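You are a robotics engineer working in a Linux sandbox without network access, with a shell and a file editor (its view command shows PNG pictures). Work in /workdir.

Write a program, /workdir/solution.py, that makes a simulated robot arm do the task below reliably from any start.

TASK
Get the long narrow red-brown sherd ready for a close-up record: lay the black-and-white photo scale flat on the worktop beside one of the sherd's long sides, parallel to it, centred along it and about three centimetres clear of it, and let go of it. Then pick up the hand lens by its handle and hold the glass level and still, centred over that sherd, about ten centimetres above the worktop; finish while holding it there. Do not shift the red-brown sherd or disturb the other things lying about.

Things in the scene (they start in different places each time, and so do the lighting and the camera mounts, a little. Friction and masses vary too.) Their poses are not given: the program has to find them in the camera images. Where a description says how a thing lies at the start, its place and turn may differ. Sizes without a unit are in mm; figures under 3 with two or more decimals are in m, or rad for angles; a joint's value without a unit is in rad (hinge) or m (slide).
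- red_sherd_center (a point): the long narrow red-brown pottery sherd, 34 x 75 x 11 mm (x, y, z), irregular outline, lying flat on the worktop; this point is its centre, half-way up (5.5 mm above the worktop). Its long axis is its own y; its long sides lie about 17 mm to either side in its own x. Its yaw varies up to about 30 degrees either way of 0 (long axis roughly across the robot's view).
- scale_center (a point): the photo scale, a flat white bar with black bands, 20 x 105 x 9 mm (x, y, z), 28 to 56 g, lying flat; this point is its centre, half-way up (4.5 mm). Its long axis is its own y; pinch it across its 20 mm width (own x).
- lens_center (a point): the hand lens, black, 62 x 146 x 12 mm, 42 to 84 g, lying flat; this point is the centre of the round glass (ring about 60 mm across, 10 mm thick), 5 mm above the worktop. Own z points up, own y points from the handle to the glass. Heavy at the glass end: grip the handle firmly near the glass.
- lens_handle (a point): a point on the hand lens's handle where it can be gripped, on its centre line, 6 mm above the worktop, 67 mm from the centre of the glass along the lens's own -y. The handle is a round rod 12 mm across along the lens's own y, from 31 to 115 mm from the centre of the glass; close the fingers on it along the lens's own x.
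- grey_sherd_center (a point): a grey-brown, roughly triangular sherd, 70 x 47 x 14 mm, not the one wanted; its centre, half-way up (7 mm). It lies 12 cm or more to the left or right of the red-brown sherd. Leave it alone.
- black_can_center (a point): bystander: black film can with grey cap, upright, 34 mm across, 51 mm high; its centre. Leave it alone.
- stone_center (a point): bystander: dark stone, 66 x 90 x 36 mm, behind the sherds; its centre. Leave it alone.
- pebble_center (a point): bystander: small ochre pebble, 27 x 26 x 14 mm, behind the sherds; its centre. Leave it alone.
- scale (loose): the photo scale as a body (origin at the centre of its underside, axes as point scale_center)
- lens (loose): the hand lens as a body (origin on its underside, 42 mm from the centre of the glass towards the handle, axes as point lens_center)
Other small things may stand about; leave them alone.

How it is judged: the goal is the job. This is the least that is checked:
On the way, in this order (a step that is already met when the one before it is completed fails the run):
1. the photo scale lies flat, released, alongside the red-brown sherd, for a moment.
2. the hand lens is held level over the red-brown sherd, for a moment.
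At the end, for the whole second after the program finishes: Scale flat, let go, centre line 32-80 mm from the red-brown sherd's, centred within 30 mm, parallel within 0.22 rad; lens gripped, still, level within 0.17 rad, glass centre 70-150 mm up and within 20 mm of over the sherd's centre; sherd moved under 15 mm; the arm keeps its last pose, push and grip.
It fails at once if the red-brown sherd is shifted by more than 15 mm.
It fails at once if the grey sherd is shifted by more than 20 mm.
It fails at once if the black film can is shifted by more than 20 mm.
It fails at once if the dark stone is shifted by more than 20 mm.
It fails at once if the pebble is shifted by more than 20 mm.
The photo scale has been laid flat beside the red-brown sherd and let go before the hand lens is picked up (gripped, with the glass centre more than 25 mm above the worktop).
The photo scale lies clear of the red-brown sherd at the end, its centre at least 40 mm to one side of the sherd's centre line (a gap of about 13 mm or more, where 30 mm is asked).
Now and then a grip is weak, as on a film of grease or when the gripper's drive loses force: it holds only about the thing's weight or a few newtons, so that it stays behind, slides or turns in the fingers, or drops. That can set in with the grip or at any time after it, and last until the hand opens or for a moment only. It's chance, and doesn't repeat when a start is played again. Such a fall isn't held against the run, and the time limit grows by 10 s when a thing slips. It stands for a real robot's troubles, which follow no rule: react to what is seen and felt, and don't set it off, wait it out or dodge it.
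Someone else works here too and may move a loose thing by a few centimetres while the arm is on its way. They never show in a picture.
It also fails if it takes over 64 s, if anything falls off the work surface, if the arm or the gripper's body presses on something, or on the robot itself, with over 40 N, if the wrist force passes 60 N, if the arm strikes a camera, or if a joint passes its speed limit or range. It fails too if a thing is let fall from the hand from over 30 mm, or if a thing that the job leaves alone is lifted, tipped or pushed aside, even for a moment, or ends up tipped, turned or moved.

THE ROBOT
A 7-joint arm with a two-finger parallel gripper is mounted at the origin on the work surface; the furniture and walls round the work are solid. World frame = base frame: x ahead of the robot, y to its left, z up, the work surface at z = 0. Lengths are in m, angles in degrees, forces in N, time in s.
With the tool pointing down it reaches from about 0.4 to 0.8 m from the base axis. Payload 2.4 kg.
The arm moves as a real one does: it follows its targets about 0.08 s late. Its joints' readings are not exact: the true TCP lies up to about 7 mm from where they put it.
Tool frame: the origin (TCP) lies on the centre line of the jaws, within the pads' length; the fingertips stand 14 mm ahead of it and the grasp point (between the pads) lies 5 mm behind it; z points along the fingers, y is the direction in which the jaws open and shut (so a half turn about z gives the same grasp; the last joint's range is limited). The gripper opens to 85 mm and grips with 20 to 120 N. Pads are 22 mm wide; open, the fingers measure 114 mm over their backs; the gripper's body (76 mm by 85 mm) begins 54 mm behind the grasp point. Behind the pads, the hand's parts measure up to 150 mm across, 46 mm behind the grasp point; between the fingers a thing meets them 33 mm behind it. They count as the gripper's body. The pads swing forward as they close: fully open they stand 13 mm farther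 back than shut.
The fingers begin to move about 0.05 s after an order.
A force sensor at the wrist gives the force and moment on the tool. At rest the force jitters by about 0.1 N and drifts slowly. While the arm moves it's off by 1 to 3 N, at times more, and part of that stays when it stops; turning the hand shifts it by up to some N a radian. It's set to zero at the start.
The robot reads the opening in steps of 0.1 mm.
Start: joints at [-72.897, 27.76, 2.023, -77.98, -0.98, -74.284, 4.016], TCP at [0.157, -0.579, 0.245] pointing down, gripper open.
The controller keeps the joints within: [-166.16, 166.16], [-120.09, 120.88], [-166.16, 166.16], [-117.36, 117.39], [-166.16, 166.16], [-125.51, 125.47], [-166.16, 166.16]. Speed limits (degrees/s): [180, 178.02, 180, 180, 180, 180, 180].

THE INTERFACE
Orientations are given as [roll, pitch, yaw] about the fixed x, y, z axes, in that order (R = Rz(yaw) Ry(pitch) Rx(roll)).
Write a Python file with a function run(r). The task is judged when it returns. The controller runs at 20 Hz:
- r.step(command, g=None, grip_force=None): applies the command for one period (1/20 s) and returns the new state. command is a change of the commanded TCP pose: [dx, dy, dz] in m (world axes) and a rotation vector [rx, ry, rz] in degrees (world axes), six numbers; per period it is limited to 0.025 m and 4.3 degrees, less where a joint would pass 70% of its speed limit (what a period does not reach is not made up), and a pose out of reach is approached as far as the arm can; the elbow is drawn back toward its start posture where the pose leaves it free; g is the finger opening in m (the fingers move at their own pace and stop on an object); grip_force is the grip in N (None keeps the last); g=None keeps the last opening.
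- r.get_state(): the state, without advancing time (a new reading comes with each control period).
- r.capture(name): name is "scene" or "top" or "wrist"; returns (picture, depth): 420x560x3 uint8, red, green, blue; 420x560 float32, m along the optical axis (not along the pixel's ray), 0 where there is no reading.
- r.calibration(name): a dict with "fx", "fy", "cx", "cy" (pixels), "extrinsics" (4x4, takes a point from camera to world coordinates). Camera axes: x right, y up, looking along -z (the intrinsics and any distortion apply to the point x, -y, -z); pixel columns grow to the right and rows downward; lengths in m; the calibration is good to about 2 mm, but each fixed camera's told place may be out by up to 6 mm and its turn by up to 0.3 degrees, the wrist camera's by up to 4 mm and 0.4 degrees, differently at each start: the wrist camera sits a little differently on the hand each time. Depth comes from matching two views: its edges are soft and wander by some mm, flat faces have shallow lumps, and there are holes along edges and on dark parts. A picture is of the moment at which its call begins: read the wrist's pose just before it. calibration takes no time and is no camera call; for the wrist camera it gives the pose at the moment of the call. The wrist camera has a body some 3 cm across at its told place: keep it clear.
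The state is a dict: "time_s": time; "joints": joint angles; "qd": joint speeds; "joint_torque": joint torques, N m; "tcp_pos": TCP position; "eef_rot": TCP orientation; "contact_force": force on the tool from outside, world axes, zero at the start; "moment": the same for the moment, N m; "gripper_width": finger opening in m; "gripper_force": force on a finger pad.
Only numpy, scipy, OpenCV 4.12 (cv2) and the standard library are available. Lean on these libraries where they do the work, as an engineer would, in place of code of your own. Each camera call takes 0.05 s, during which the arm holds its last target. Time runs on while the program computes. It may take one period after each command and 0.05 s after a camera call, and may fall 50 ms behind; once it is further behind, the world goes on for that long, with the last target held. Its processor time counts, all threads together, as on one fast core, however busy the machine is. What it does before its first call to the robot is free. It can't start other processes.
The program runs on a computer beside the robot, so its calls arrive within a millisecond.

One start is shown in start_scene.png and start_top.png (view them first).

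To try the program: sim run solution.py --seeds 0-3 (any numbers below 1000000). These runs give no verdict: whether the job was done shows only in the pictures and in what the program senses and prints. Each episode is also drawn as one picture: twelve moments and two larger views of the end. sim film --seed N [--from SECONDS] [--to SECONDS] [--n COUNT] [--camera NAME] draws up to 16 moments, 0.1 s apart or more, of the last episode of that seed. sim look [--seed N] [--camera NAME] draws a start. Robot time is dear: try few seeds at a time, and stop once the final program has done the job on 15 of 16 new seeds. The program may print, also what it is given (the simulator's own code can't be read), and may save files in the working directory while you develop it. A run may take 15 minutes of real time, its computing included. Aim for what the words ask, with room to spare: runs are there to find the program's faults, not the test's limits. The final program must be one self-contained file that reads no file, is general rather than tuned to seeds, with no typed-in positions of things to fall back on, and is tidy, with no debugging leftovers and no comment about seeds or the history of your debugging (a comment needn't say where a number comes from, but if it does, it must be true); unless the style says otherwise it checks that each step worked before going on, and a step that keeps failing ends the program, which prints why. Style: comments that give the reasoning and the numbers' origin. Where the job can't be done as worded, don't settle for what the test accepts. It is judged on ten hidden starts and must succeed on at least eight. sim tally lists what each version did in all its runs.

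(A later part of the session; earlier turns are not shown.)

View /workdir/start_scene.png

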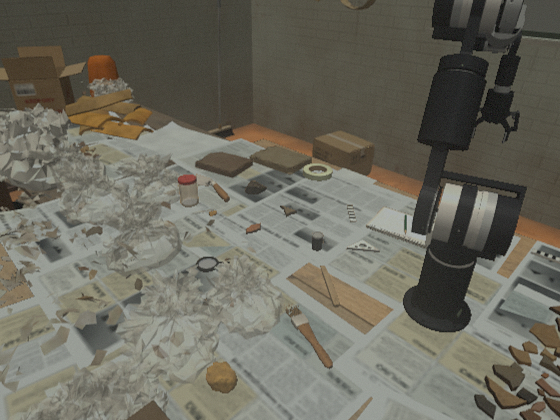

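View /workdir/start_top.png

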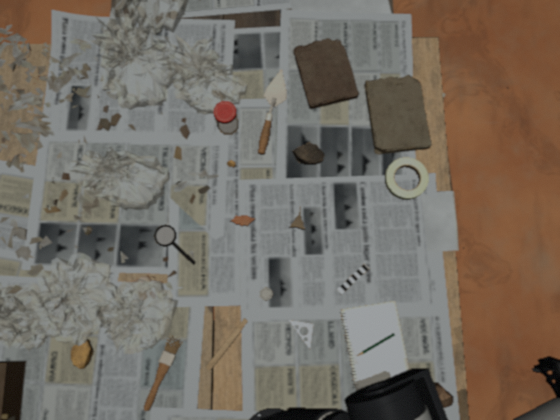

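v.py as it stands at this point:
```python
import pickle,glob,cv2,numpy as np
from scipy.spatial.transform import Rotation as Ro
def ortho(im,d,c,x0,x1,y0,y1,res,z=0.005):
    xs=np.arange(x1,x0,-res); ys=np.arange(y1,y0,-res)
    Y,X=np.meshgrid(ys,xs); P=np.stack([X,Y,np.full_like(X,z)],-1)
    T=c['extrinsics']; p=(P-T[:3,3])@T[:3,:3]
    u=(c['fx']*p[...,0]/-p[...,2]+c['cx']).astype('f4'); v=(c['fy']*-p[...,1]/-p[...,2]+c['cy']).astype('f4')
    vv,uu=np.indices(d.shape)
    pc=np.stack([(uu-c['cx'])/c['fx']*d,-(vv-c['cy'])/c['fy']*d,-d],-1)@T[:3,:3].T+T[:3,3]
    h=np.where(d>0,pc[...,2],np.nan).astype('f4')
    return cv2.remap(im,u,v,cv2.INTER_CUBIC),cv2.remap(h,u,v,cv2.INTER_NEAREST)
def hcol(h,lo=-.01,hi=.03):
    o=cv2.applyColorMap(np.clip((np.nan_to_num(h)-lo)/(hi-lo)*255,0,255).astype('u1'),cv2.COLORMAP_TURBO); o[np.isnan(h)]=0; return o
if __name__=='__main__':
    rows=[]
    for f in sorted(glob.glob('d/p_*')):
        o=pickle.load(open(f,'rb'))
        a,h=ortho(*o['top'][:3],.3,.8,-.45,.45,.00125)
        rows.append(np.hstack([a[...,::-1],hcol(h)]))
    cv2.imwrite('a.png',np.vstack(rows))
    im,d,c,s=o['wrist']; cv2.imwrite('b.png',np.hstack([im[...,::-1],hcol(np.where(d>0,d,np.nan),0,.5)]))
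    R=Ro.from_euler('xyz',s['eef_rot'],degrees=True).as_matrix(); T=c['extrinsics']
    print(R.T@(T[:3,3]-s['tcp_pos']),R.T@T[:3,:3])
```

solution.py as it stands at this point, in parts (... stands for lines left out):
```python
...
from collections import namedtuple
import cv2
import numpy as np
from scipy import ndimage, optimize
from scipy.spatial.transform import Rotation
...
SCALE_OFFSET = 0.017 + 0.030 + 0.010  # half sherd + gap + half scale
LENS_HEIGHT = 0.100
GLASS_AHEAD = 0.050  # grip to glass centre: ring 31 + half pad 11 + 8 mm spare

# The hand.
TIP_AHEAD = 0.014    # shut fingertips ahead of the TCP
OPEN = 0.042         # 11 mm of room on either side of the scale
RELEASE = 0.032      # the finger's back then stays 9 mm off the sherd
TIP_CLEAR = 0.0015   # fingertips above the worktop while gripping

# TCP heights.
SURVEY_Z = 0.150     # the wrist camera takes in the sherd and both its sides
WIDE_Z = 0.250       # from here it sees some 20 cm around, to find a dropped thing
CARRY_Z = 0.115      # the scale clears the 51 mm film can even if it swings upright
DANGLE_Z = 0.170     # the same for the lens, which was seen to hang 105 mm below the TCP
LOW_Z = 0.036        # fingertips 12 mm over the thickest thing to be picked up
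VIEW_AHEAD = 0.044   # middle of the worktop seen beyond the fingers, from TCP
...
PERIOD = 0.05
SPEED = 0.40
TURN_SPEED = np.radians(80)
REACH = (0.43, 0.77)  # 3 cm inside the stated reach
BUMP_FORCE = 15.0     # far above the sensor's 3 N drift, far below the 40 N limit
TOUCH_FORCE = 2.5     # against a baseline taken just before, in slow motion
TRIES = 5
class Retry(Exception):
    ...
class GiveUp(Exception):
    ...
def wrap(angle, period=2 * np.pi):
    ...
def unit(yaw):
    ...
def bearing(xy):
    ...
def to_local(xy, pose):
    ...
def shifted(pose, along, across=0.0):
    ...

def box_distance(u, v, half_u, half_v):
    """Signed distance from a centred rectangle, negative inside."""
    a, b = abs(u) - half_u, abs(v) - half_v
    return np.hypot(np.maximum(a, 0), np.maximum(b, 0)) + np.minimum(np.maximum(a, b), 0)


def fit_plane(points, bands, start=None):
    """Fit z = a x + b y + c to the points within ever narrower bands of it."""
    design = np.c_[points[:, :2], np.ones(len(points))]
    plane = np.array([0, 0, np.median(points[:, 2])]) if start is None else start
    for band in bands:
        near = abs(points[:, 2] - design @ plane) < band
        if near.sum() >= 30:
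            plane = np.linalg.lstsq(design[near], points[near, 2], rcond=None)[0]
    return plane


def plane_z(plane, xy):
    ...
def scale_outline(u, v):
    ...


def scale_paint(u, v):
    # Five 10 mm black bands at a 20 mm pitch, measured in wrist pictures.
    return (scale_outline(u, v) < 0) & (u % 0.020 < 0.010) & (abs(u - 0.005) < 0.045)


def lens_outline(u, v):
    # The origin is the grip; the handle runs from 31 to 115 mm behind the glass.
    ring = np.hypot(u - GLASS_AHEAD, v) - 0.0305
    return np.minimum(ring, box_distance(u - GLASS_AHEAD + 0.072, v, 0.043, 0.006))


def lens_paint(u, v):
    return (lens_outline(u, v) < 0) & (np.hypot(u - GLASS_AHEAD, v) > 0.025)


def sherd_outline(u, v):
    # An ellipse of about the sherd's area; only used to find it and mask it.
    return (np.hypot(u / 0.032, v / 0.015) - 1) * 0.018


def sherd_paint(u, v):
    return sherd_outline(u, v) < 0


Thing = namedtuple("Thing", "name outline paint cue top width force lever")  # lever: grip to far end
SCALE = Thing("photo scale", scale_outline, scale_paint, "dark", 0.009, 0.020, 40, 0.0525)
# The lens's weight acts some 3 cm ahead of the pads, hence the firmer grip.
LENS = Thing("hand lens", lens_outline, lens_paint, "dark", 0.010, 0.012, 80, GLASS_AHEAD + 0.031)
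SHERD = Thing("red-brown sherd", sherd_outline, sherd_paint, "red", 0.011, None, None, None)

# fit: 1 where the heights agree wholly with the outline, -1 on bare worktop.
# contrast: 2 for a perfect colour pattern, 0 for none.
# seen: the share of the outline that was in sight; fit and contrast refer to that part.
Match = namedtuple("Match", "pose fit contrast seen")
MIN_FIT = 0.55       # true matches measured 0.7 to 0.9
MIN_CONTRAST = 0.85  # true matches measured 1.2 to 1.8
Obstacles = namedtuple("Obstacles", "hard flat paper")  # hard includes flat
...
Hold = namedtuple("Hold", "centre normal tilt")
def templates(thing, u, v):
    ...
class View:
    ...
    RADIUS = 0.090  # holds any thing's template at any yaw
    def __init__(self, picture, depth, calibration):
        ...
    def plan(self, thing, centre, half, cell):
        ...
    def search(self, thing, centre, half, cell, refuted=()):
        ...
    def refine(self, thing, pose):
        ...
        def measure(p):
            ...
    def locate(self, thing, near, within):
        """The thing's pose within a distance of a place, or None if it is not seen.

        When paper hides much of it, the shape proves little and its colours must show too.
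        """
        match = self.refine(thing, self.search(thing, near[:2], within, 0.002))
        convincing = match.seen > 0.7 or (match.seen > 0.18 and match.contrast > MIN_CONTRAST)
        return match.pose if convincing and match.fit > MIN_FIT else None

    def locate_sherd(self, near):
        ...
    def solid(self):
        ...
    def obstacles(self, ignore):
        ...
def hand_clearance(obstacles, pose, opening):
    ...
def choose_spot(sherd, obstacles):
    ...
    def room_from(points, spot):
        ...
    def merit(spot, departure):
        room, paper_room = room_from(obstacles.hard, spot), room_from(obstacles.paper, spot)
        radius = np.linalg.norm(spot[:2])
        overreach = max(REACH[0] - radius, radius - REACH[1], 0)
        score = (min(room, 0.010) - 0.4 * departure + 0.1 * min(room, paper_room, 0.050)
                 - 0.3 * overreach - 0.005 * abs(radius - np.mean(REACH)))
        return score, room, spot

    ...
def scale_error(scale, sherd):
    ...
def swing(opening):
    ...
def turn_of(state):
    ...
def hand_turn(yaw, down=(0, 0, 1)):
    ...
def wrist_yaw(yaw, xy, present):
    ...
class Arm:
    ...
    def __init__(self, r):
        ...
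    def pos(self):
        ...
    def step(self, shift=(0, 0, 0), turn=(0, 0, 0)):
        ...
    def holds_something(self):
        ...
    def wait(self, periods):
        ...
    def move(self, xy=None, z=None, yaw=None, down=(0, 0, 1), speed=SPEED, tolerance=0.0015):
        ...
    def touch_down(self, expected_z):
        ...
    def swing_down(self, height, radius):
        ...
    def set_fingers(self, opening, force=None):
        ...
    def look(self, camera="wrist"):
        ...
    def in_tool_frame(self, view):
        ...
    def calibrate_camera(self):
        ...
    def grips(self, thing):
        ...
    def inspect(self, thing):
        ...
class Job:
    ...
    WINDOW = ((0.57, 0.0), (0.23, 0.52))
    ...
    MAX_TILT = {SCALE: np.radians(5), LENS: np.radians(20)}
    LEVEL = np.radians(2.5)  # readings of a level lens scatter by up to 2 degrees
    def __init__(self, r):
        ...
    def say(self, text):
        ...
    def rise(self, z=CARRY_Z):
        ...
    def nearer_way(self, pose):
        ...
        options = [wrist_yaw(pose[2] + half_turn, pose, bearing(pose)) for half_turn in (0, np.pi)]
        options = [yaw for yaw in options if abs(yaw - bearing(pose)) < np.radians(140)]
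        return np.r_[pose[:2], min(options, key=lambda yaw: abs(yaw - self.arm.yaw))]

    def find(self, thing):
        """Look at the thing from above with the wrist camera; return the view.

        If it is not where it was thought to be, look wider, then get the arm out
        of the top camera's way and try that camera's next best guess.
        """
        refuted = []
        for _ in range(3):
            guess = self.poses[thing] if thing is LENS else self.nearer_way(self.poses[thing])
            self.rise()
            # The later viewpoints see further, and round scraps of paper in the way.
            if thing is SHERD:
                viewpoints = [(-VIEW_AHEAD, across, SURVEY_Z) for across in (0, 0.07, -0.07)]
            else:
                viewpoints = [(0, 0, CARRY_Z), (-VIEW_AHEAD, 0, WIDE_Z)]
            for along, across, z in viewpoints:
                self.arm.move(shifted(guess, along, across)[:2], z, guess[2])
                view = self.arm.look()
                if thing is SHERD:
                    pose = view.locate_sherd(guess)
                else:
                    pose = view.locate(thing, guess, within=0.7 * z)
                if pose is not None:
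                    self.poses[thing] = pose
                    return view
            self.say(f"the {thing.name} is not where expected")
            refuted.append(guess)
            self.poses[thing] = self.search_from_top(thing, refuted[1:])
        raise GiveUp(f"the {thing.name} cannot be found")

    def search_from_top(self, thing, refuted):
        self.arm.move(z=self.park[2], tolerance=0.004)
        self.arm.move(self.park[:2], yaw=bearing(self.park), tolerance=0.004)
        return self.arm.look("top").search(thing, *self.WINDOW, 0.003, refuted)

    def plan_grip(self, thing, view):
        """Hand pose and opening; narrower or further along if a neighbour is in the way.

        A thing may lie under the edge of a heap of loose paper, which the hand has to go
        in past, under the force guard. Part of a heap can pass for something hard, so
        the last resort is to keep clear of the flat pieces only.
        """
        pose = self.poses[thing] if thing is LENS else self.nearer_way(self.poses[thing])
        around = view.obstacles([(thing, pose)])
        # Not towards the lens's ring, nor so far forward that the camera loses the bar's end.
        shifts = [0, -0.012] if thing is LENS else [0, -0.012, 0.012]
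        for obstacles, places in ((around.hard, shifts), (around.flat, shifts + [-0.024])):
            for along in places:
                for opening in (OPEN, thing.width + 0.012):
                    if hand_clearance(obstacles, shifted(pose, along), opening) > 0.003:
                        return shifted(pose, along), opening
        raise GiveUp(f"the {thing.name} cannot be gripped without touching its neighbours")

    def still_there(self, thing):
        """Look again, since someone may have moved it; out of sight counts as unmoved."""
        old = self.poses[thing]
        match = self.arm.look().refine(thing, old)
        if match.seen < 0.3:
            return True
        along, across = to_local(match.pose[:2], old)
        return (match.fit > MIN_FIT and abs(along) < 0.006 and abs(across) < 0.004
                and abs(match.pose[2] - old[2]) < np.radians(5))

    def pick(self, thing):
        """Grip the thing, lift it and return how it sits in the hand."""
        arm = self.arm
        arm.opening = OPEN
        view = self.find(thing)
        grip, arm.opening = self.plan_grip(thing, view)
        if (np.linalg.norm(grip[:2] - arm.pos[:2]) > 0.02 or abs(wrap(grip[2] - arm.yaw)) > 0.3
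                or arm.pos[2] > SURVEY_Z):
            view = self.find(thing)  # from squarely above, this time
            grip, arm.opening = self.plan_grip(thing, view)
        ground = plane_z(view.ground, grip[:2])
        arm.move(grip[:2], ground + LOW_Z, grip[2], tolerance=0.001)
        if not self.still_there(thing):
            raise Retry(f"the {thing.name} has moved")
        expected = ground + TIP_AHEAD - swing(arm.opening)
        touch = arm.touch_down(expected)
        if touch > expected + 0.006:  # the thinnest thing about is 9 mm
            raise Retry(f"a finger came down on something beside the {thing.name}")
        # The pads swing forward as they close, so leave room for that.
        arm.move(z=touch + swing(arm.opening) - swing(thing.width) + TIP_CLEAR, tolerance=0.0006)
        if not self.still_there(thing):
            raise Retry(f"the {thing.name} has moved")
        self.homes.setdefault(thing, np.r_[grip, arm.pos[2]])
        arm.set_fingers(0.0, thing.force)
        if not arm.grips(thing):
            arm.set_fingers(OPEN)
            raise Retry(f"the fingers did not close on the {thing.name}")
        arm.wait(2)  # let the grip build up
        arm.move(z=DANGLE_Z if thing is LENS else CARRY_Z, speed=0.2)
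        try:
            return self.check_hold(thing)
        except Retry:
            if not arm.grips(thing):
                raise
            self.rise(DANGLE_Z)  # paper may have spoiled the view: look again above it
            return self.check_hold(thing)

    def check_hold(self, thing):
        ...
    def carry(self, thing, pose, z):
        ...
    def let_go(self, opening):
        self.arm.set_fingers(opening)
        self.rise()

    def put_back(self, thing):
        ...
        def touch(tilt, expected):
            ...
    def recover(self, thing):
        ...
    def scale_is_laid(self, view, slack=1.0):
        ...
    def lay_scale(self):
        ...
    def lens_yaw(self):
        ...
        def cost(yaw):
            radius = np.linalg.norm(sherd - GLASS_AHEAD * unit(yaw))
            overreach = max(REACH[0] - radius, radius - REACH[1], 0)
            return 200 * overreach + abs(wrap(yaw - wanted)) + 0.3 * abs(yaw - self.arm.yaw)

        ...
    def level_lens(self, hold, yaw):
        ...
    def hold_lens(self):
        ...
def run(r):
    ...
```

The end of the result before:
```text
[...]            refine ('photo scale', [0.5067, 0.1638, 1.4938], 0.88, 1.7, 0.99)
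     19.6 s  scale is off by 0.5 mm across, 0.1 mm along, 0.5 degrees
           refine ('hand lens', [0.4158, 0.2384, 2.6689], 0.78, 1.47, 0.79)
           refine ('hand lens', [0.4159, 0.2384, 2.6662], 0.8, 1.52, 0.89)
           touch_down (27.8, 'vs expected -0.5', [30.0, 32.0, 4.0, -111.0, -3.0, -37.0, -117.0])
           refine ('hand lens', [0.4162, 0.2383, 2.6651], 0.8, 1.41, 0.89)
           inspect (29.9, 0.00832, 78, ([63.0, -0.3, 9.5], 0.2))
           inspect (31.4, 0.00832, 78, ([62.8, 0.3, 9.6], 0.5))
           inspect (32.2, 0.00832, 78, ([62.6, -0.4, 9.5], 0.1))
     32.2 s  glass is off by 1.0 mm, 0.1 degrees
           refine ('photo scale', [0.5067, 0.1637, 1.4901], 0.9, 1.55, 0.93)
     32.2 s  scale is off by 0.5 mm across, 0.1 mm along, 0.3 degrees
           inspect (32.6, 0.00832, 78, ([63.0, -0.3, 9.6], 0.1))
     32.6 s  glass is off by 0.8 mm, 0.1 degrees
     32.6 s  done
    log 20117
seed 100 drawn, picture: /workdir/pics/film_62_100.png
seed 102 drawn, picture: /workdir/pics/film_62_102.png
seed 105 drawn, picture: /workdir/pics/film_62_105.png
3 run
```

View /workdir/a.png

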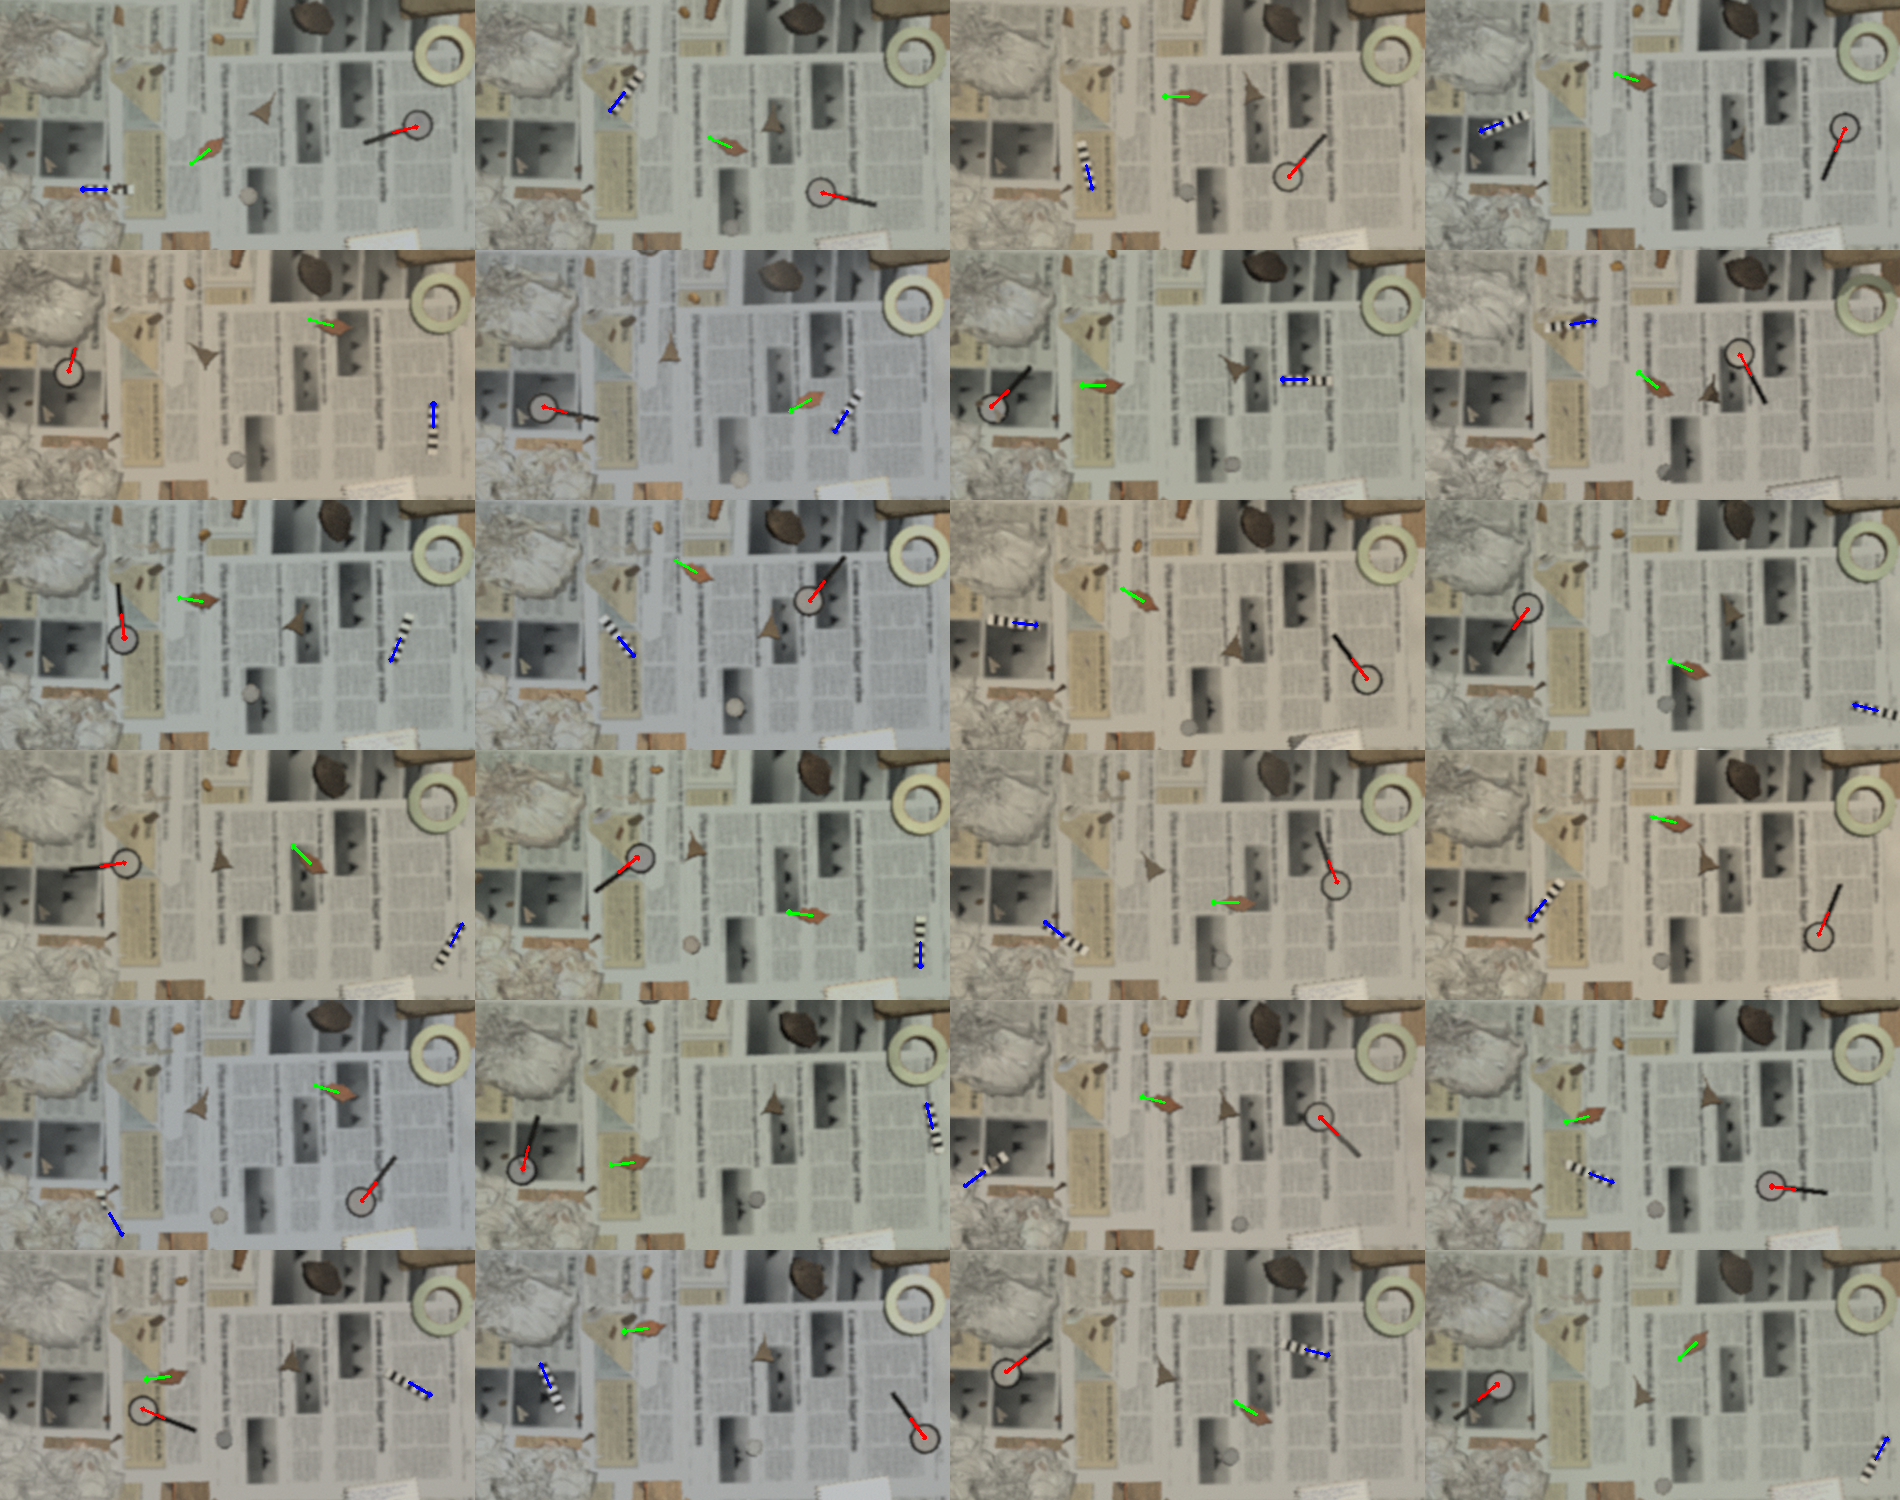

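```bash
cd /workdir; python3 - <<'E'
import glob,os
f=sorted(glob.glob('d/p_*')); o=sorted(f,key=os.path.getmtime)
print([(i,200+o.index(f[i])) for i in (16,5,20)])
E
```

```text
[(16, 213), (5, 219), (20, 211)]
```

```bash
cd /workdir; sim run dev.py --seeds 211,213,219 | grep -v -e locate_sh -e calib -e touch_d; python3 -c "
import glob;f=sorted(glob.glob('d/p_*'));print([f[i] for i in (16,5,20)])"
```

```text
seed 211: ran (31.07 s, 1.07 s of it while the program computed)
  peaks (forces smoothed over 0.04 s; joint_speed as a share of its limit): {'wrist_N': 10.03, 'joint_speed': 0.41}; upsets: ['scale was moved 22 mm at 2.2 s']
  printed:
           refine ('photo scale', [0.5581, -0.3001, 4.1822], 0.89, 1.79, 1.0)
           refine ('photo scale', [0.5577, -0.3002, 4.1814], 0.89, 1.76, 1.0)
           refine ('photo scale', [0.5579, -0.3006, 4.1816], 0.9, 1.73, 1.0)
           refine ('photo scale', [0.5578, -0.3008, 4.1814], 0.9, 1.78, 0.95)
           inspect (12.3, 0.018407999999999997, 41, ([1.0, 0.2, 8.7], 0.7))
           inspect (15.1, 0.018407999999999997, 41, ([0.8, 0.2, 8.7], 0.5))
           refine ('photo scale', [0.6019, 0.1835, 4.9575], 0.9, 1.75, 1.0)
     19.0 s  scale is off by 0.1 mm across, 0.3 mm along, 0.1 degrees
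           refine ('hand lens', [0.4624, 0.1766, 1.2103], 0.78, 1.48, 0.96)
           refine ('hand lens', [0.4626, 0.1765, 1.2097], 0.78, 1.45, 0.95)
           refine ('hand lens', [0.4627, 0.1767, 1.2091], 0.78, 1.39, 0.89)
           inspect (27.2, 0.008216, 78, ([49.3, 0.2, 10.7], 0.6))
           inspect (28.4, 0.008216, 78, ([49.0, 0.0, 10.8], 0.4))
           inspect (29.2, 0.008216, 78, ([49.4, 0.6, 10.8], 0.8))
     29.2 s  glass is off by 1.1 mm, 0.9 degrees
           refine ('photo scale', [0.6031, 0.1831, 4.9615], 0.91, 1.78, 1.0)
     29.2 s  scale is off by 1.0 mm across, 0.4 mm along, 0.1 degrees
           inspect (29.6, 0.008216, 78, ([49.2, 0.6, 10.7], 0.7))
     29.6 s  glass is off by 1.1 mm, 0.6 degrees
     29.6 s  done
    log 81013
seed 213: ran (29.8 s, 1.05 s of it while the program computed)
  peaks (forces smoothed over 0.04 s; joint_speed as a share of its limit): {'wrist_N': 15.6, 'joint_speed': 0.46}
  printed:
           refine ('photo scale', [0.3691, 0.2986, 3.2081], 0.8, 1.58, 0.24)
           refine ('photo scale', [0.3694, 0.2969, 3.2406], 0.8, 1.51, 0.27)
           refine ('photo scale', [0.3696, 0.2981, 3.2084], 0.78, 1.54, 0.29)
           refine ('photo scale', [0.3697, 0.2985, 3.1965], 0.76, 1.47, 0.31)
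           inspect (11.3, 0.018407999999999997, 41, ([-0.3, -0.5, 7.7], 0.3))
           inspect (14.4, 0.018407999999999997, 41, ([-0.4, 0.2, 7.8], 0.5))
           refine ('photo scale', [0.5647, -0.1555, 4.3975], 0.9, 1.71, 1.0)
     18.4 s  scale is off by 1.0 mm across, 0.5 mm along, 0.4 degrees
           refine ('hand lens', [0.4398, -0.2488, 2.4947], 0.78, 1.52, 1.0)
           refine ('hand lens', [0.4399, -0.2495, 2.4918], 0.76, 1.57, 1.0)
           refine ('hand lens', [0.4399, -0.2497, 2.4907], 0.77, 1.5, 0.95)
           inspect (25.6, 0.00832, 78, ([49.0, 0.2, 9.2], 0.1))
           inspect (27.0, 0.00832, 78, ([49.2, 0.3, 9.3], 0.2))
           inspect (27.8, 0.00832, 78, ([49.0, 0.0, 9.3], 0.2))
     27.8 s  glass is off by 0.9 mm, 0.2 degrees
           refine ('photo scale', [0.5641, -0.1556, 4.3981], 0.9, 1.78, 1.0)
     27.8 s  scale is off by 1.5 mm across, 0.8 mm along, 0.4 degrees
           inspect (28.4, 0.00832, 78, ([49.0, 0.0, 9.3], 0.2))
     28.4 s  glass is off by 1.2 mm, 0.3 degrees
     28.4 s  done
    log 70221
seed 219: ran (27.77 s, 1.07 s of it while the program computed)
  peaks (forces smoothed over 0.04 s; joint_speed as a share of its limit): {'wrist_N': 11.28, 'joint_speed': 0.47}; upsets: ['scale was moved 19 mm at 1.6 s']
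  printed:
           refine ('photo scale', [0.4823, -0.2243, 2.5786], 0.89, 1.72, 0.92)
           refine ('photo scale', [0.4824, -0.2242, 2.5742], 0.88, 1.71, 0.99)
           refine ('photo scale', [0.4824, -0.2246, 2.5697], 0.86, 1.8, 1.0)
           refine ('photo scale', [0.4824, -0.2246, 2.5714], 0.87, 1.8, 0.94)
           inspect (9.0, 0.018511999999999997, 41, ([0.6, 0.0, 7.4], 0.6))
           inspect (10.0, 0.018511999999999997, 41, ([0.7, 0.0, 7.4], 0.6))
           refine ('photo scale', [0.5547, -0.1427, 2.0179], 0.9, 1.74, 1.0)
     13.9 s  scale is off by 0.1 mm across, 0.8 mm along, 0.2 degrees
           refine ('hand lens', [0.4742, 0.3185, 1.3675], 0.77, 1.45, 0.97)
           refine ('hand lens', [0.4747, 0.3185, 1.366], 0.79, 1.49, 1.0)
           refine ('hand lens', [0.4748, 0.3187, 1.3635], 0.78, 1.43, 0.95)
           inspect (22.0, 0.008216, 78, ([50.0, 0.2, 10.6], 0.9))
           inspect (25.1, 0.008216, 78, ([49.8, 0.2, 10.5], 0.7))
           inspect (25.9, 0.008216, 78, ([49.6, 0.3, 10.5], 0.8))
     25.9 s  glass is off by 1.2 mm, 0.9 degrees
           refine ('photo scale', [0.5556, -0.1433, 2.0153], 0.9, 1.79, 1.0)
     25.9 s  scale is off by 0.6 mm across, 0.1 mm along, 0.3 degrees
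           inspect (26.3, 0.008216, 78, ([49.6, 0.4, 10.5], 0.6))
     26.3 s  glass is off by 1.3 mm, 0.5 degrees
     26.3 s  done
    log 39591
seed 211 drawn, picture: /workdir/pics/film_89_211.png
seed 213 drawn, picture: /workdir/pics/film_89_213.png
seed 219 drawn, picture: /workdir/pics/film_89_219.png
3 run
['d/p_71307.pkl', 'd/p_39317.pkl', 'd/p_80588.pkl']
```

```bash
cd /workdir; awk 'length>112' solution.py; md5sum solution.py; sim run solution.py --seeds 300-307 | grep -v -e printed -e drawn
```

```text
499900ecc8a73cc200400ba2c6e5889c  solution.py
seed 300: ran (31.02 s, 0.92 s of it while the program computed)
  peaks (forces smoothed over 0.04 s; joint_speed as a share of its limit): {'wrist_N': 11.98, 'joint_speed': 0.54}; upsets: ['scale was moved 15 mm at 4.5 s']
     16.0 s  scale is off by 1.9 mm across, 0.2 mm along, 0.2 degrees
     29.2 s  glass is off by 1.5 mm, 0.6 degrees
     29.3 s  scale is off by 0.0 mm across, 0.8 mm along, 0.1 degrees
     29.7 s  glass is off by 1.0 mm, 0.3 degrees
     29.7 s  done
seed 301: ran (33.34 s, 1.04 s of it while the program computed)
  peaks (forces smoothed over 0.04 s; joint_speed as a share of its limit): {'wrist_N': 13.45, 'joint_speed': 0.37}; upsets: ['scale was moved 23 mm at 2.2 s']
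     17.7 s  scale is off by 0.8 mm across, 3.1 mm along, 0.4 degrees
     31.6 s  glass is off by 1.1 mm, 0.1 degrees
     31.6 s  scale is off by 0.2 mm across, 3.0 mm along, 0.4 degrees
     32.0 s  glass is off by 0.9 mm, 0.1 degrees
     32.0 s  done
seed 302: ran (32.99 s, 1.09 s of it while the program computed)
  peaks (forces smoothed over 0.04 s; joint_speed as a share of its limit): {'wrist_N': 10.05, 'joint_speed': 0.35}; upsets: ['scale was moved 35 mm at 1.7 s']
     16.0 s  scale is off by 0.5 mm across, 2.5 mm along, 0.1 degrees
     31.2 s  glass is off by 1.3 mm, 0.5 degrees
     31.3 s  scale is off by 0.7 mm across, 1.5 mm along, 0.1 degrees
     31.6 s  glass is off by 1.2 mm, 0.5 degrees
     31.6 s  done
seed 303: ran (30.66 s, 0.91 s of it while the program computed)
  peaks (forces smoothed over 0.04 s; joint_speed as a share of its limit): {'wrist_N': 15.94, 'joint_speed': 0.43}
     16.8 s  scale is off by 1.3 mm across, 0.2 mm along, 0.6 degrees
     28.9 s  glass is off by 1.3 mm, 0.6 degrees
     28.9 s  scale is off by 0.9 mm across, 1.0 mm along, 0.6 degrees
     29.3 s  glass is off by 1.3 mm, 0.8 degrees
     29.3 s  done
seed 304: stopped at 64.00 s: out of time (64.0 s, 1.99 s of it while the program computed)
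  peaks (forces smoothed over 0.04 s; joint_speed as a share of its limit): {'wrist_N': 14.0, 'joint_speed': 0.4}
     16.4 s  scale is off by 0.5 mm across, 0.8 mm along, 0.3 degrees
     19.4 s  the hand lens is not where expected
     31.0 s  the hand lens is not where expected
     49.0 s  the hand lens is not where expected
     60.7 s  the hand lens is not where expected
seed 305: ran (32.1 s, 1.0 s of it while the program computed)
  peaks (forces smoothed over 0.04 s; joint_speed as a share of its limit): {'wrist_N': 11.16, 'joint_speed': 0.38}; upsets: ['scale was moved 32 mm at 4.5 s']
     19.1 s  scale is off by 0.3 mm across, 1.9 mm along, 0.8 degrees
     30.3 s  glass is off by 1.1 mm, 0.4 degrees
     30.4 s  scale is off by 0.2 mm across, 1.9 mm along, 0.3 degrees
     30.8 s  glass is off by 1.4 mm, 0.6 degrees
     30.8 s  done
seed 306: ran (30.6 s, 1.05 s of it while the program computed)
  peaks (forces smoothed over 0.04 s; joint_speed as a share of its limit): {'wrist_N': 13.88, 'joint_speed': 0.32}; upsets: ['scale was moved 31 mm at 1.7 s']
     18.6 s  scale is off by 1.4 mm across, 0.3 mm along, 0.1 degrees
     28.8 s  glass is off by 1.2 mm, 0.1 degrees
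     28.9 s  scale is off by 1.5 mm across, 1.1 mm along, 0.2 degrees
     29.2 s  glass is off by 0.2 mm, 0.1 degrees
     29.2 s  done
seed 307: ran (28.19 s, 0.89 s of it while the program computed)
  peaks (forces smoothed over 0.04 s; joint_speed as a share of its limit): {'wrist_N': 10.7, 'joint_speed': 0.56}
     16.2 s  scale is off by 0.9 mm across, 1.0 mm along, 0.6 degrees
     26.4 s  glass is off by 1.6 mm, 0.7 degrees
     26.5 s  scale is off by 0.7 mm across, 0.5 mm along, 0.8 degrees
     26.8 s  glass is off by 1.2 mm, 0.7 degrees
     26.8 s  done
8 run
```

```bash
cd /workdir; (cat solution.py devtail.py; cat <<'E'
def _stop(self,*a): raise GiveUp('probe')
Job.search_from_top=_stop
Job.lay_scale=lambda s:None
E
) > dev2.py; sim run dev2.py --seeds 304 | tee o.txt; k=$(grep ' log ' o.txt | awk '{print $2}'); cat > t6.py <<E
from v import *
import solution as S
caps,log=pickle.load(open('d/run_$k.pkl','rb')); T=S.View(*caps[1][1:4]); g=T.search(S.LENS,*S.Job.WINDOW,.003); print(g)
a,h=ortho(*caps[1][1:4],.25,.8099,-.56,.5599,.00133333,z=.01); a=a[...,::-1].copy(); px=lambda q:(int((.56-q[1])*750),int((.81-q[0])*750)); cv2.arrowedLine(a,px(g),px(S.shifted(g,.05)),(0,0,255))
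cv2.imwrite('a.png',np.vstack([np.hstack([a,hcol(h,0,.05)])[:420,:1680],np.hstack([c[1][...,::-1] for c in (caps[2],caps[3],caps[-1])])]))
E
python3 t6.py
```

View /workdir/a.png

```text
seed 304: ran (8.07 s, 0.53 s of it while the program computed)
  peaks (forces smoothed over 0.04 s; joint_speed as a share of its limit): {'wrist_N': 1.12, 'joint_speed': 0.24}
  printed:
           calibrate_camera [ 1.8 -1.9  3.8]
           refine ('hand lens', [0.3541, 0.3153, 4.9435], 0.79, 0.75, 0.43)
           refine ('hand lens', [0.3649, 0.3174, 4.6852], 0.78, 0.71, 0.4)
      6.5 s  the hand lens is not where expected
      6.5 s  stopped: probe
    log 5557
seed 304 drawn, picture: /workdir/pics/film_98_304.png
1 run
[0.367      0.32       4.71238898]
```

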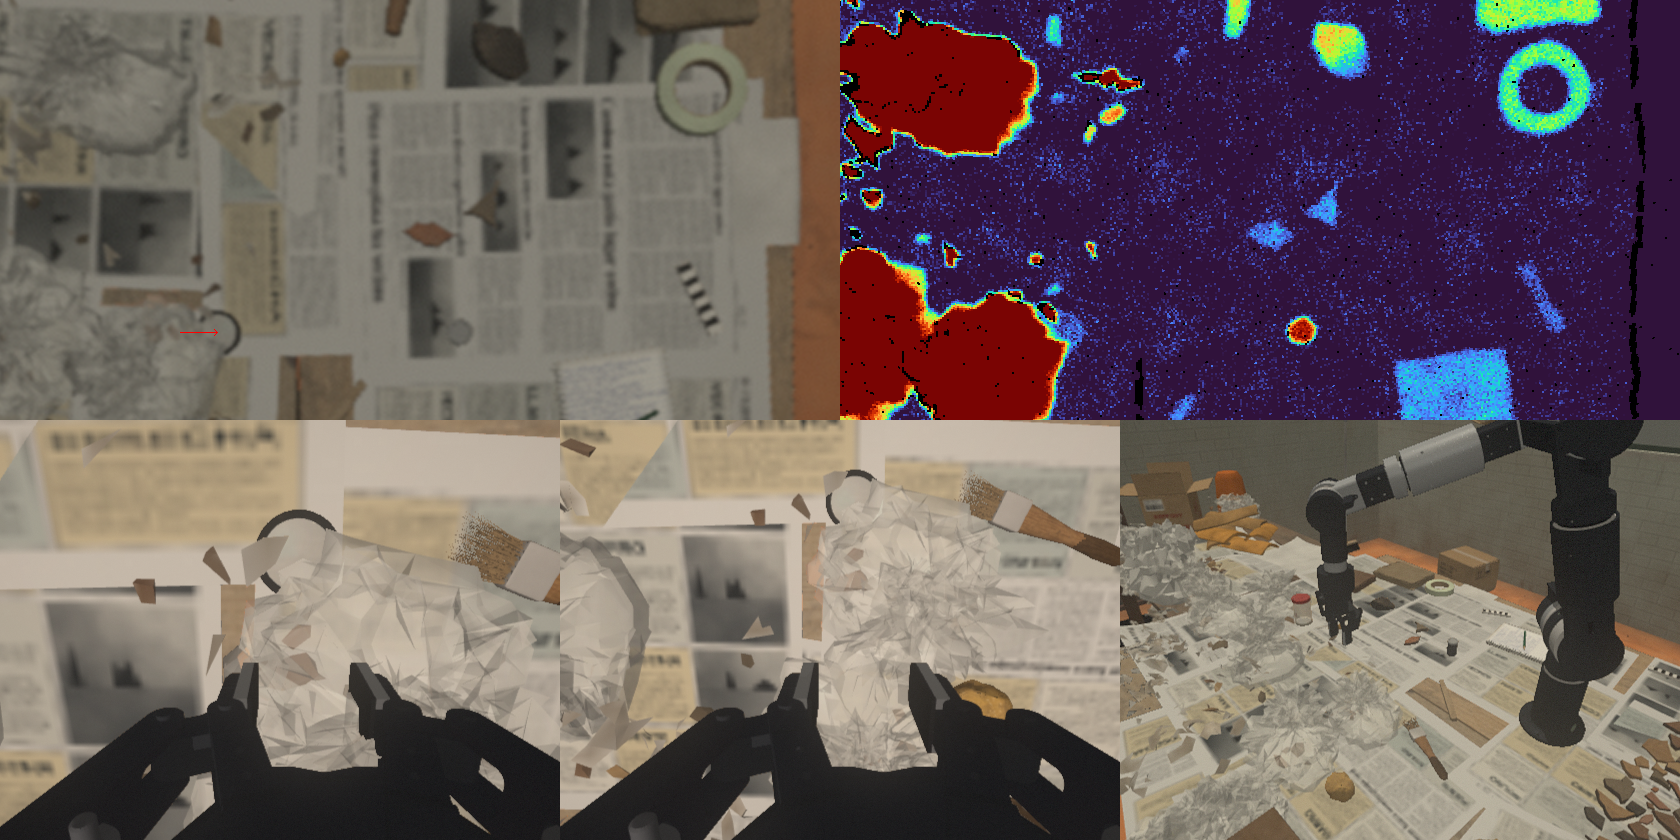

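```bash
cd /workdir; cp solution.py sol_v1.py; cat > e11.py <<'E'
exec(open('ed.py').read())
between("def lens_outline","def sherd_outline",'''def rim_outline(u, v):
    return np.hypot(u, v) - 0.0305


def rim_paint(u, v):
    return (rim_outline(u, v) < 0) & (rim_outline(u, v) > -0.0055)


def lens_outline(u, v):
    # The origin is the grip; the handle runs from 31 to 115 mm behind the glass.
    u = u - GLASS_AHEAD
    return np.minimum(rim_outline(u, v), box_distance(u + 0.072, v, 0.043, 0.006))


def lens_paint(u, v):
    return (lens_outline(u, v) < 0) & (rim_outline(u - GLASS_AHEAD, v) > -0.0055)


''')
rep('''SHERD = Thing(''','''RIM = Thing("hand lens's rim", rim_outline, rim_paint, "dark", 0.010, 0.061, 40, None)
SHERD = Thing(''')
rep("TIP_CLEAR = ","WIDE_OPEN = 0.080    # 9 mm of room on either side of the lens's rim\nTIP_CLEAR = ")
rep('''        return match.pose if convincing and match.fit > MIN_FIT else None
''','''        if not convincing or match.fit < MIN_FIT or (thing is LENS and not self.shows_handle(match.pose)):
            return None
        return match.pose

    def shows_handle(self, lens):
        """Whether 10 mm or more of the lens's handle shows; without it, its yaw is a guess."""
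        corner, raised, dark = self.plan(LENS, lens[:2], self.RADIUS, 0.001)
        axis = lens[:2] + np.outer(GLASS_AHEAD - np.arange(0.034, 0.115, 0.001), unit(lens[2]))
        cells = tuple(np.rint((axis - corner) / 0.001).astype(int).T)
        return ((raised[cells] > 0) & (dark[cells] > 0.3)).sum() >= 10
''')
rep('''            for along, across, z in viewpoints:''','''            for along, across, z in viewpoints:''')
rep('''                    return view
            self.say(f"the {thing.name} is not where expected")
            refuted.append(guess)
            self.poses[thing] = self.search_from_top(thing, refuted[1:])
        raise GiveUp(f"the {thing.name} cannot be found")
''','''                    return view
            rim = view.locate(RIM, shifted(guess, GLASS_AHEAD), 0.07) if thing is LENS else None
            if rim is not None:
                self.draw_out(rim, view)
            else:
                self.say(f"the {thing.name} is not where expected")
                refuted.append(guess)
                self.poses[thing] = self.search_from_top(thing, refuted[1:])
        raise GiveUp(f"the {thing.name} cannot be found")

    def draw_out(self, rim, view):
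        """The lens's handle is buried in paper: pinch its rim and slide it into the open."""
        self.say("the hand lens's handle is hidden: sliding the lens out")
        around = view.obstacles([(RIM, rim)])
        pull = 0.060  # bares the handle as far as the grip

        def is_free(way):
            fingers = min(hand_clearance(around.flat, shifted(way, s), WIDE_OPEN) for s in (0, pull / 2))
            u, v = to_local(around.hard[:, :2], shifted(way, pull))
            return fingers > 0.003 and np.hypot(u, v).min(initial=np.inf) > WIDE_OPEN / 2 + 0.018

        def merit(way):
            end = shifted(way, pull)[:2]
            return np.linalg.norm(around.paper[:, :2] - end, axis=1).clip(max=0.1).sum() / max(
                len(around.paper), 1) - overreach(end)

        ways = [np.r_[rim[:2], bearing(rim) + turn] for turn in np.radians(np.arange(-150, 151, 15))]
        way = max(filter(is_free, ways), key=merit, default=None)
        if way is None:
            raise GiveUp("the hand lens is buried, with no free way to slide it out")
        self.poses[RIM], self.arm.opening = way, WIDE_OPEN
        try:
            self.arm.move(way[:2], CARRY_Z, way[2])
            self.pinch(RIM, way, view)
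            self.arm.move(shifted(way, pull)[:2], speed=0.08)
        finally:
            self.let_go(WIDE_OPEN)
            self.arm.opening = OPEN
        self.poses[LENS] = shifted(way, pull - GLASS_AHEAD)
''')
rep('''                and abs(match.pose[2] - old[2]) < np.radians(5))''','''                and (thing is RIM or abs(match.pose[2] - old[2]) < np.radians(5)))''')
i=s.index("    def pick("); j=s.index("        ground = plane_z(view.ground, grip"); k=s.index("        arm.move(z=DANGLE_Z if")
head,body=s[i:j],s[j:k]
body=body.replace("        self.homes.setdefault(thing, np.r_[grip, arm.pos[2]])\n","").replace("        arm.set_fingers(0.0, thing.force)\n","        opening = arm.opening\n        arm.set_fingers(0.0, thing.force)\n").replace("arm.set_fingers(OPEN)","arm.set_fingers(opening)")
s=s[:i]+'''    def pinch(self, thing, grip, view):
        """Go down over the thing, feel for the worktop and close the fingers."""
        arm = self.arm
'''+body+"\n"+head+"        self.pinch(thing, grip, view)\n        self.homes.setdefault(thing, np.r_[grip, arm.pos[2]])\n"+s[k:]
rep('''def fit_plane(''','''def overreach(xy):
    """How far a place lies outside the arm's comfortable reach."""
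    radius = np.linalg.norm(xy)
    return max(REACH[0] - radius, radius - REACH[1], 0)


def fit_plane(''')
rep('''        radius = np.linalg.norm(spot[:2])
        overreach = max(REACH[0] - radius, radius - REACH[1], 0)
''','')
rep("0.3 * overreach - 0.005 * abs(radius - np.mean(REACH)))","0.3 * overreach(spot[:2]) - 0.005 * abs(np.linalg.norm(spot[:2]) - np.mean(REACH)))")
rep('''            radius = np.linalg.norm(sherd - GLASS_AHEAD * unit(yaw))
            overreach = max(REACH[0] - radius, radius - REACH[1], 0)
            return 200 * overreach + abs(wrap(yaw - wanted)) + 0.3 * abs(yaw - self.arm.yaw)''','''            # Reach comes first (5 mm weigh as much as a radian), a short turn last.
            return (200 * overreach(sherd - GLASS_AHEAD * unit(yaw))
                    + abs(wrap(yaw - wanted)) + 0.3 * abs(yaw - self.arm.yaw))''')
between("        def merit(way):","        ways = ",'''        # Pull straight away from the paper that lies within the handle's length.
        paper = around.paper[np.linalg.norm(around.paper[:, :2] - rim[:2], axis=1) < 0.115, :2]
        away = bearing((rim[:2] - paper).sum(axis=0))

        def cost(way):
            return abs(wrap(way[2] - away)) + 50 * overreach(shifted(way, pull)[:2])

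''')
rep("way = max(filter(is_free, ways), key=merit, default=None)","way = min(filter(is_free, ways), key=cost, default=None)")
rep('''        If it is not where it was thought to be, look wider, then get the arm out
        of the top camera's way and try that camera's next best guess.''','''        If it is not where it was thought to be, look wider, then get the arm out
        of the top camera's way and try that camera's next best guess. A lens of
        which only the rim shows is first slid into the open.''')
open('solution.py','w').write(s)
E
python3 e11.py; cat > t7.py <<'E'
import pickle,glob,numpy as np,solution as S
for f in sorted(glob.glob('d/run_*')):
    caps,log=pickle.load(open(f,'rb')); g=S.View(*caps[1][1:4]).search(S.LENS,*S.Job.WINDOW,.003)
    for n,im,d,c,st in caps[2:]:
        if n=='wrist' and st['tcp_pos'][2]>.1 and st['gripper_width']>.03 and np.linalg.norm(g[:2]-st['tcp_pos'][:2])<.06:
            W=S.View(im,d,c); m=W.refine(S.RIM,W.search(S.RIM,S.shifted(g,.05)[:2],.07,.002)); print(f,W.locate(S.LENS,g,.08) is not None,np.round(m[1:],2))
E
python3 t7.py;cat solution.py devtail.py > dev.py; sim run dev.py --seeds 304 | grep -v -e locate_sh -e calib
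```

```text
d/run_10990.pkl True [0.69 1.37 1.  ]
d/run_10990.pkl True [0.7  1.39 1.  ]
d/run_12572.pkl True [0.71 1.49 1.  ]
d/run_19156.pkl True [0.72 1.36 1.  ]
d/run_20117.pkl True [0.78 1.15 0.73]
d/run_36840.pkl True [0.7  1.54 1.  ]
d/run_39591.pkl True [0.72 1.36 1.  ]
d/run_40084.pkl True [0.68 1.52 1.  ]
d/run_42029.pkl True [0.68 1.29 1.  ]
d/run_45918.pkl True [0.72 1.12 0.89]
d/run_45918.pkl True [0.72 1.27 0.89]
d/run_53677.pkl True [0.71 1.23 0.98]
d/run_54496.pkl True [0.69 1.49 1.  ]
d/run_54496.pkl True [0.68 1.53 1.  ]
d/run_5557.pkl False [0.78 1.02 0.57]
d/run_5557.pkl False [0.77 0.95 0.53]
d/run_70221.pkl True [0.7  1.45 1.  ]
d/run_81013.pkl True [0.7  1.37 0.95]
d/run_88279.pkl True [0.72 1.41 1.  ]
seed 304: ran (44.85 s, 1.7 s of it while the program computed)
  peaks (forces smoothed over 0.04 s; joint_speed as a share of its limit): {'wrist_N': 17.91, 'joint_speed': 0.33}
  printed:
           refine ('photo scale', [0.4169, -0.3747, 0.4628], 0.9, 1.37, 1.0)
           refine ('photo scale', [0.4169, -0.3752, 0.4668], 0.88, 1.33, 1.0)
           touch_down (8.7, 'vs expected -1.1', [-35.0, 40.0, -4.0, -96.0, 4.0, -44.0, 112.0])
           refine ('photo scale', [0.4169, -0.3755, 0.4609], 0.9, 1.31, 0.93)
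           inspect (10.3, 0.018407999999999997, 41, ([1.1, -0.2, 6.7], 0.5))
           inspect (12.7, 0.018407999999999997, 41, ([1.1, -0.1, 6.6], 0.5))
           touch_down (14.8, 'vs expected -0.5', [6.0, 30.0, -3.0, -116.0, 3.0, -34.0, 97.0])
           refine ('photo scale', [0.4423, -0.0064, 1.4568], 0.91, 1.57, 1.0)
     16.5 s  scale is off by 0.5 mm across, 1.0 mm along, 0.5 degrees
           refine ('hand lens', [0.3537, 0.3154, 4.9448], 0.79, 0.76, 0.43)
           refine ('hand lens', [0.353, 0.315, 4.9529], 0.75, 0.65, 0.4)
           refine ("hand lens's rim", [0.3639, 0.2669, 0.054], 0.76, 0.93, 0.53)
     19.5 s  the hand lens's handle is hidden: sliding the lens out
           refine ("hand lens's rim", [0.3667, 0.2669, -1.1589], 0.76, 1.02, 0.95)
           touch_down (24.3, 'vs expected -1.8', [44.0, 32.0, -4.0, -115.0, 4.0, -33.0, 106.0])
           refine ("hand lens's rim", [0.3664, 0.267, -1.2069], 0.76, 1.01, 0.98)
           refine ('hand lens', [0.3955, 0.2614, 4.5051], 0.8, 1.38, 1.0)
           refine ('hand lens', [0.3951, 0.2617, 4.5061], 0.79, 1.38, 1.0)
           refine ('hand lens', [0.3957, 0.2617, 4.5071], 0.78, 1.43, 0.99)
           touch_down (32.4, 'vs expected -1.0', [45.0, 35.0, -10.0, -109.0, 9.0, -37.0, 132.0])
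           refine ('hand lens', [0.396, 0.2616, 4.5034], 0.79, 1.46, 0.94)
     33.8 s  the load has slipped out of the fingers
           refine ('hand lens', [0.3957, 0.2615, 4.5019], 0.79, 1.38, 1.0)
           refine ('hand lens', [0.3962, 0.2612, 4.5014], 0.78, 1.44, 0.99)
           touch_down (38.3, 'vs expected -1.1', [45.0, 34.0, -9.0, -109.0, 9.0, -37.0, 132.0])
           refine ('hand lens', [0.3965, 0.2613, 4.5], 0.79, 1.46, 0.94)
           inspect (40.5, 0.008216, 78, ([51.0, 0.0, 9.2], 0.8))
           inspect (42.2, 0.008216, 78, ([50.8, 0.0, 9.2], 0.9))
           inspect (43.0, 0.008216, 78, ([51.0, 0.0, 9.2], 0.9))
     43.0 s  glass is off by 1.2 mm, 0.9 degrees
           refine ('photo scale', [0.4422, -0.0061, 1.4651], 0.9, 1.67, 0.93)
     43.0 s  scale is off by 0.7 mm across, 1.3 mm along, 0.0 degrees
           inspect (43.4, 0.008216, 78, ([51.0, 0.0, 9.2], 0.9))
     43.4 s  glass is off by 0.9 mm, 0.9 degrees
     43.4 s  done
    log 5557
seed 304 drawn, picture: /workdir/pics/film_99_304.png
1 run
```

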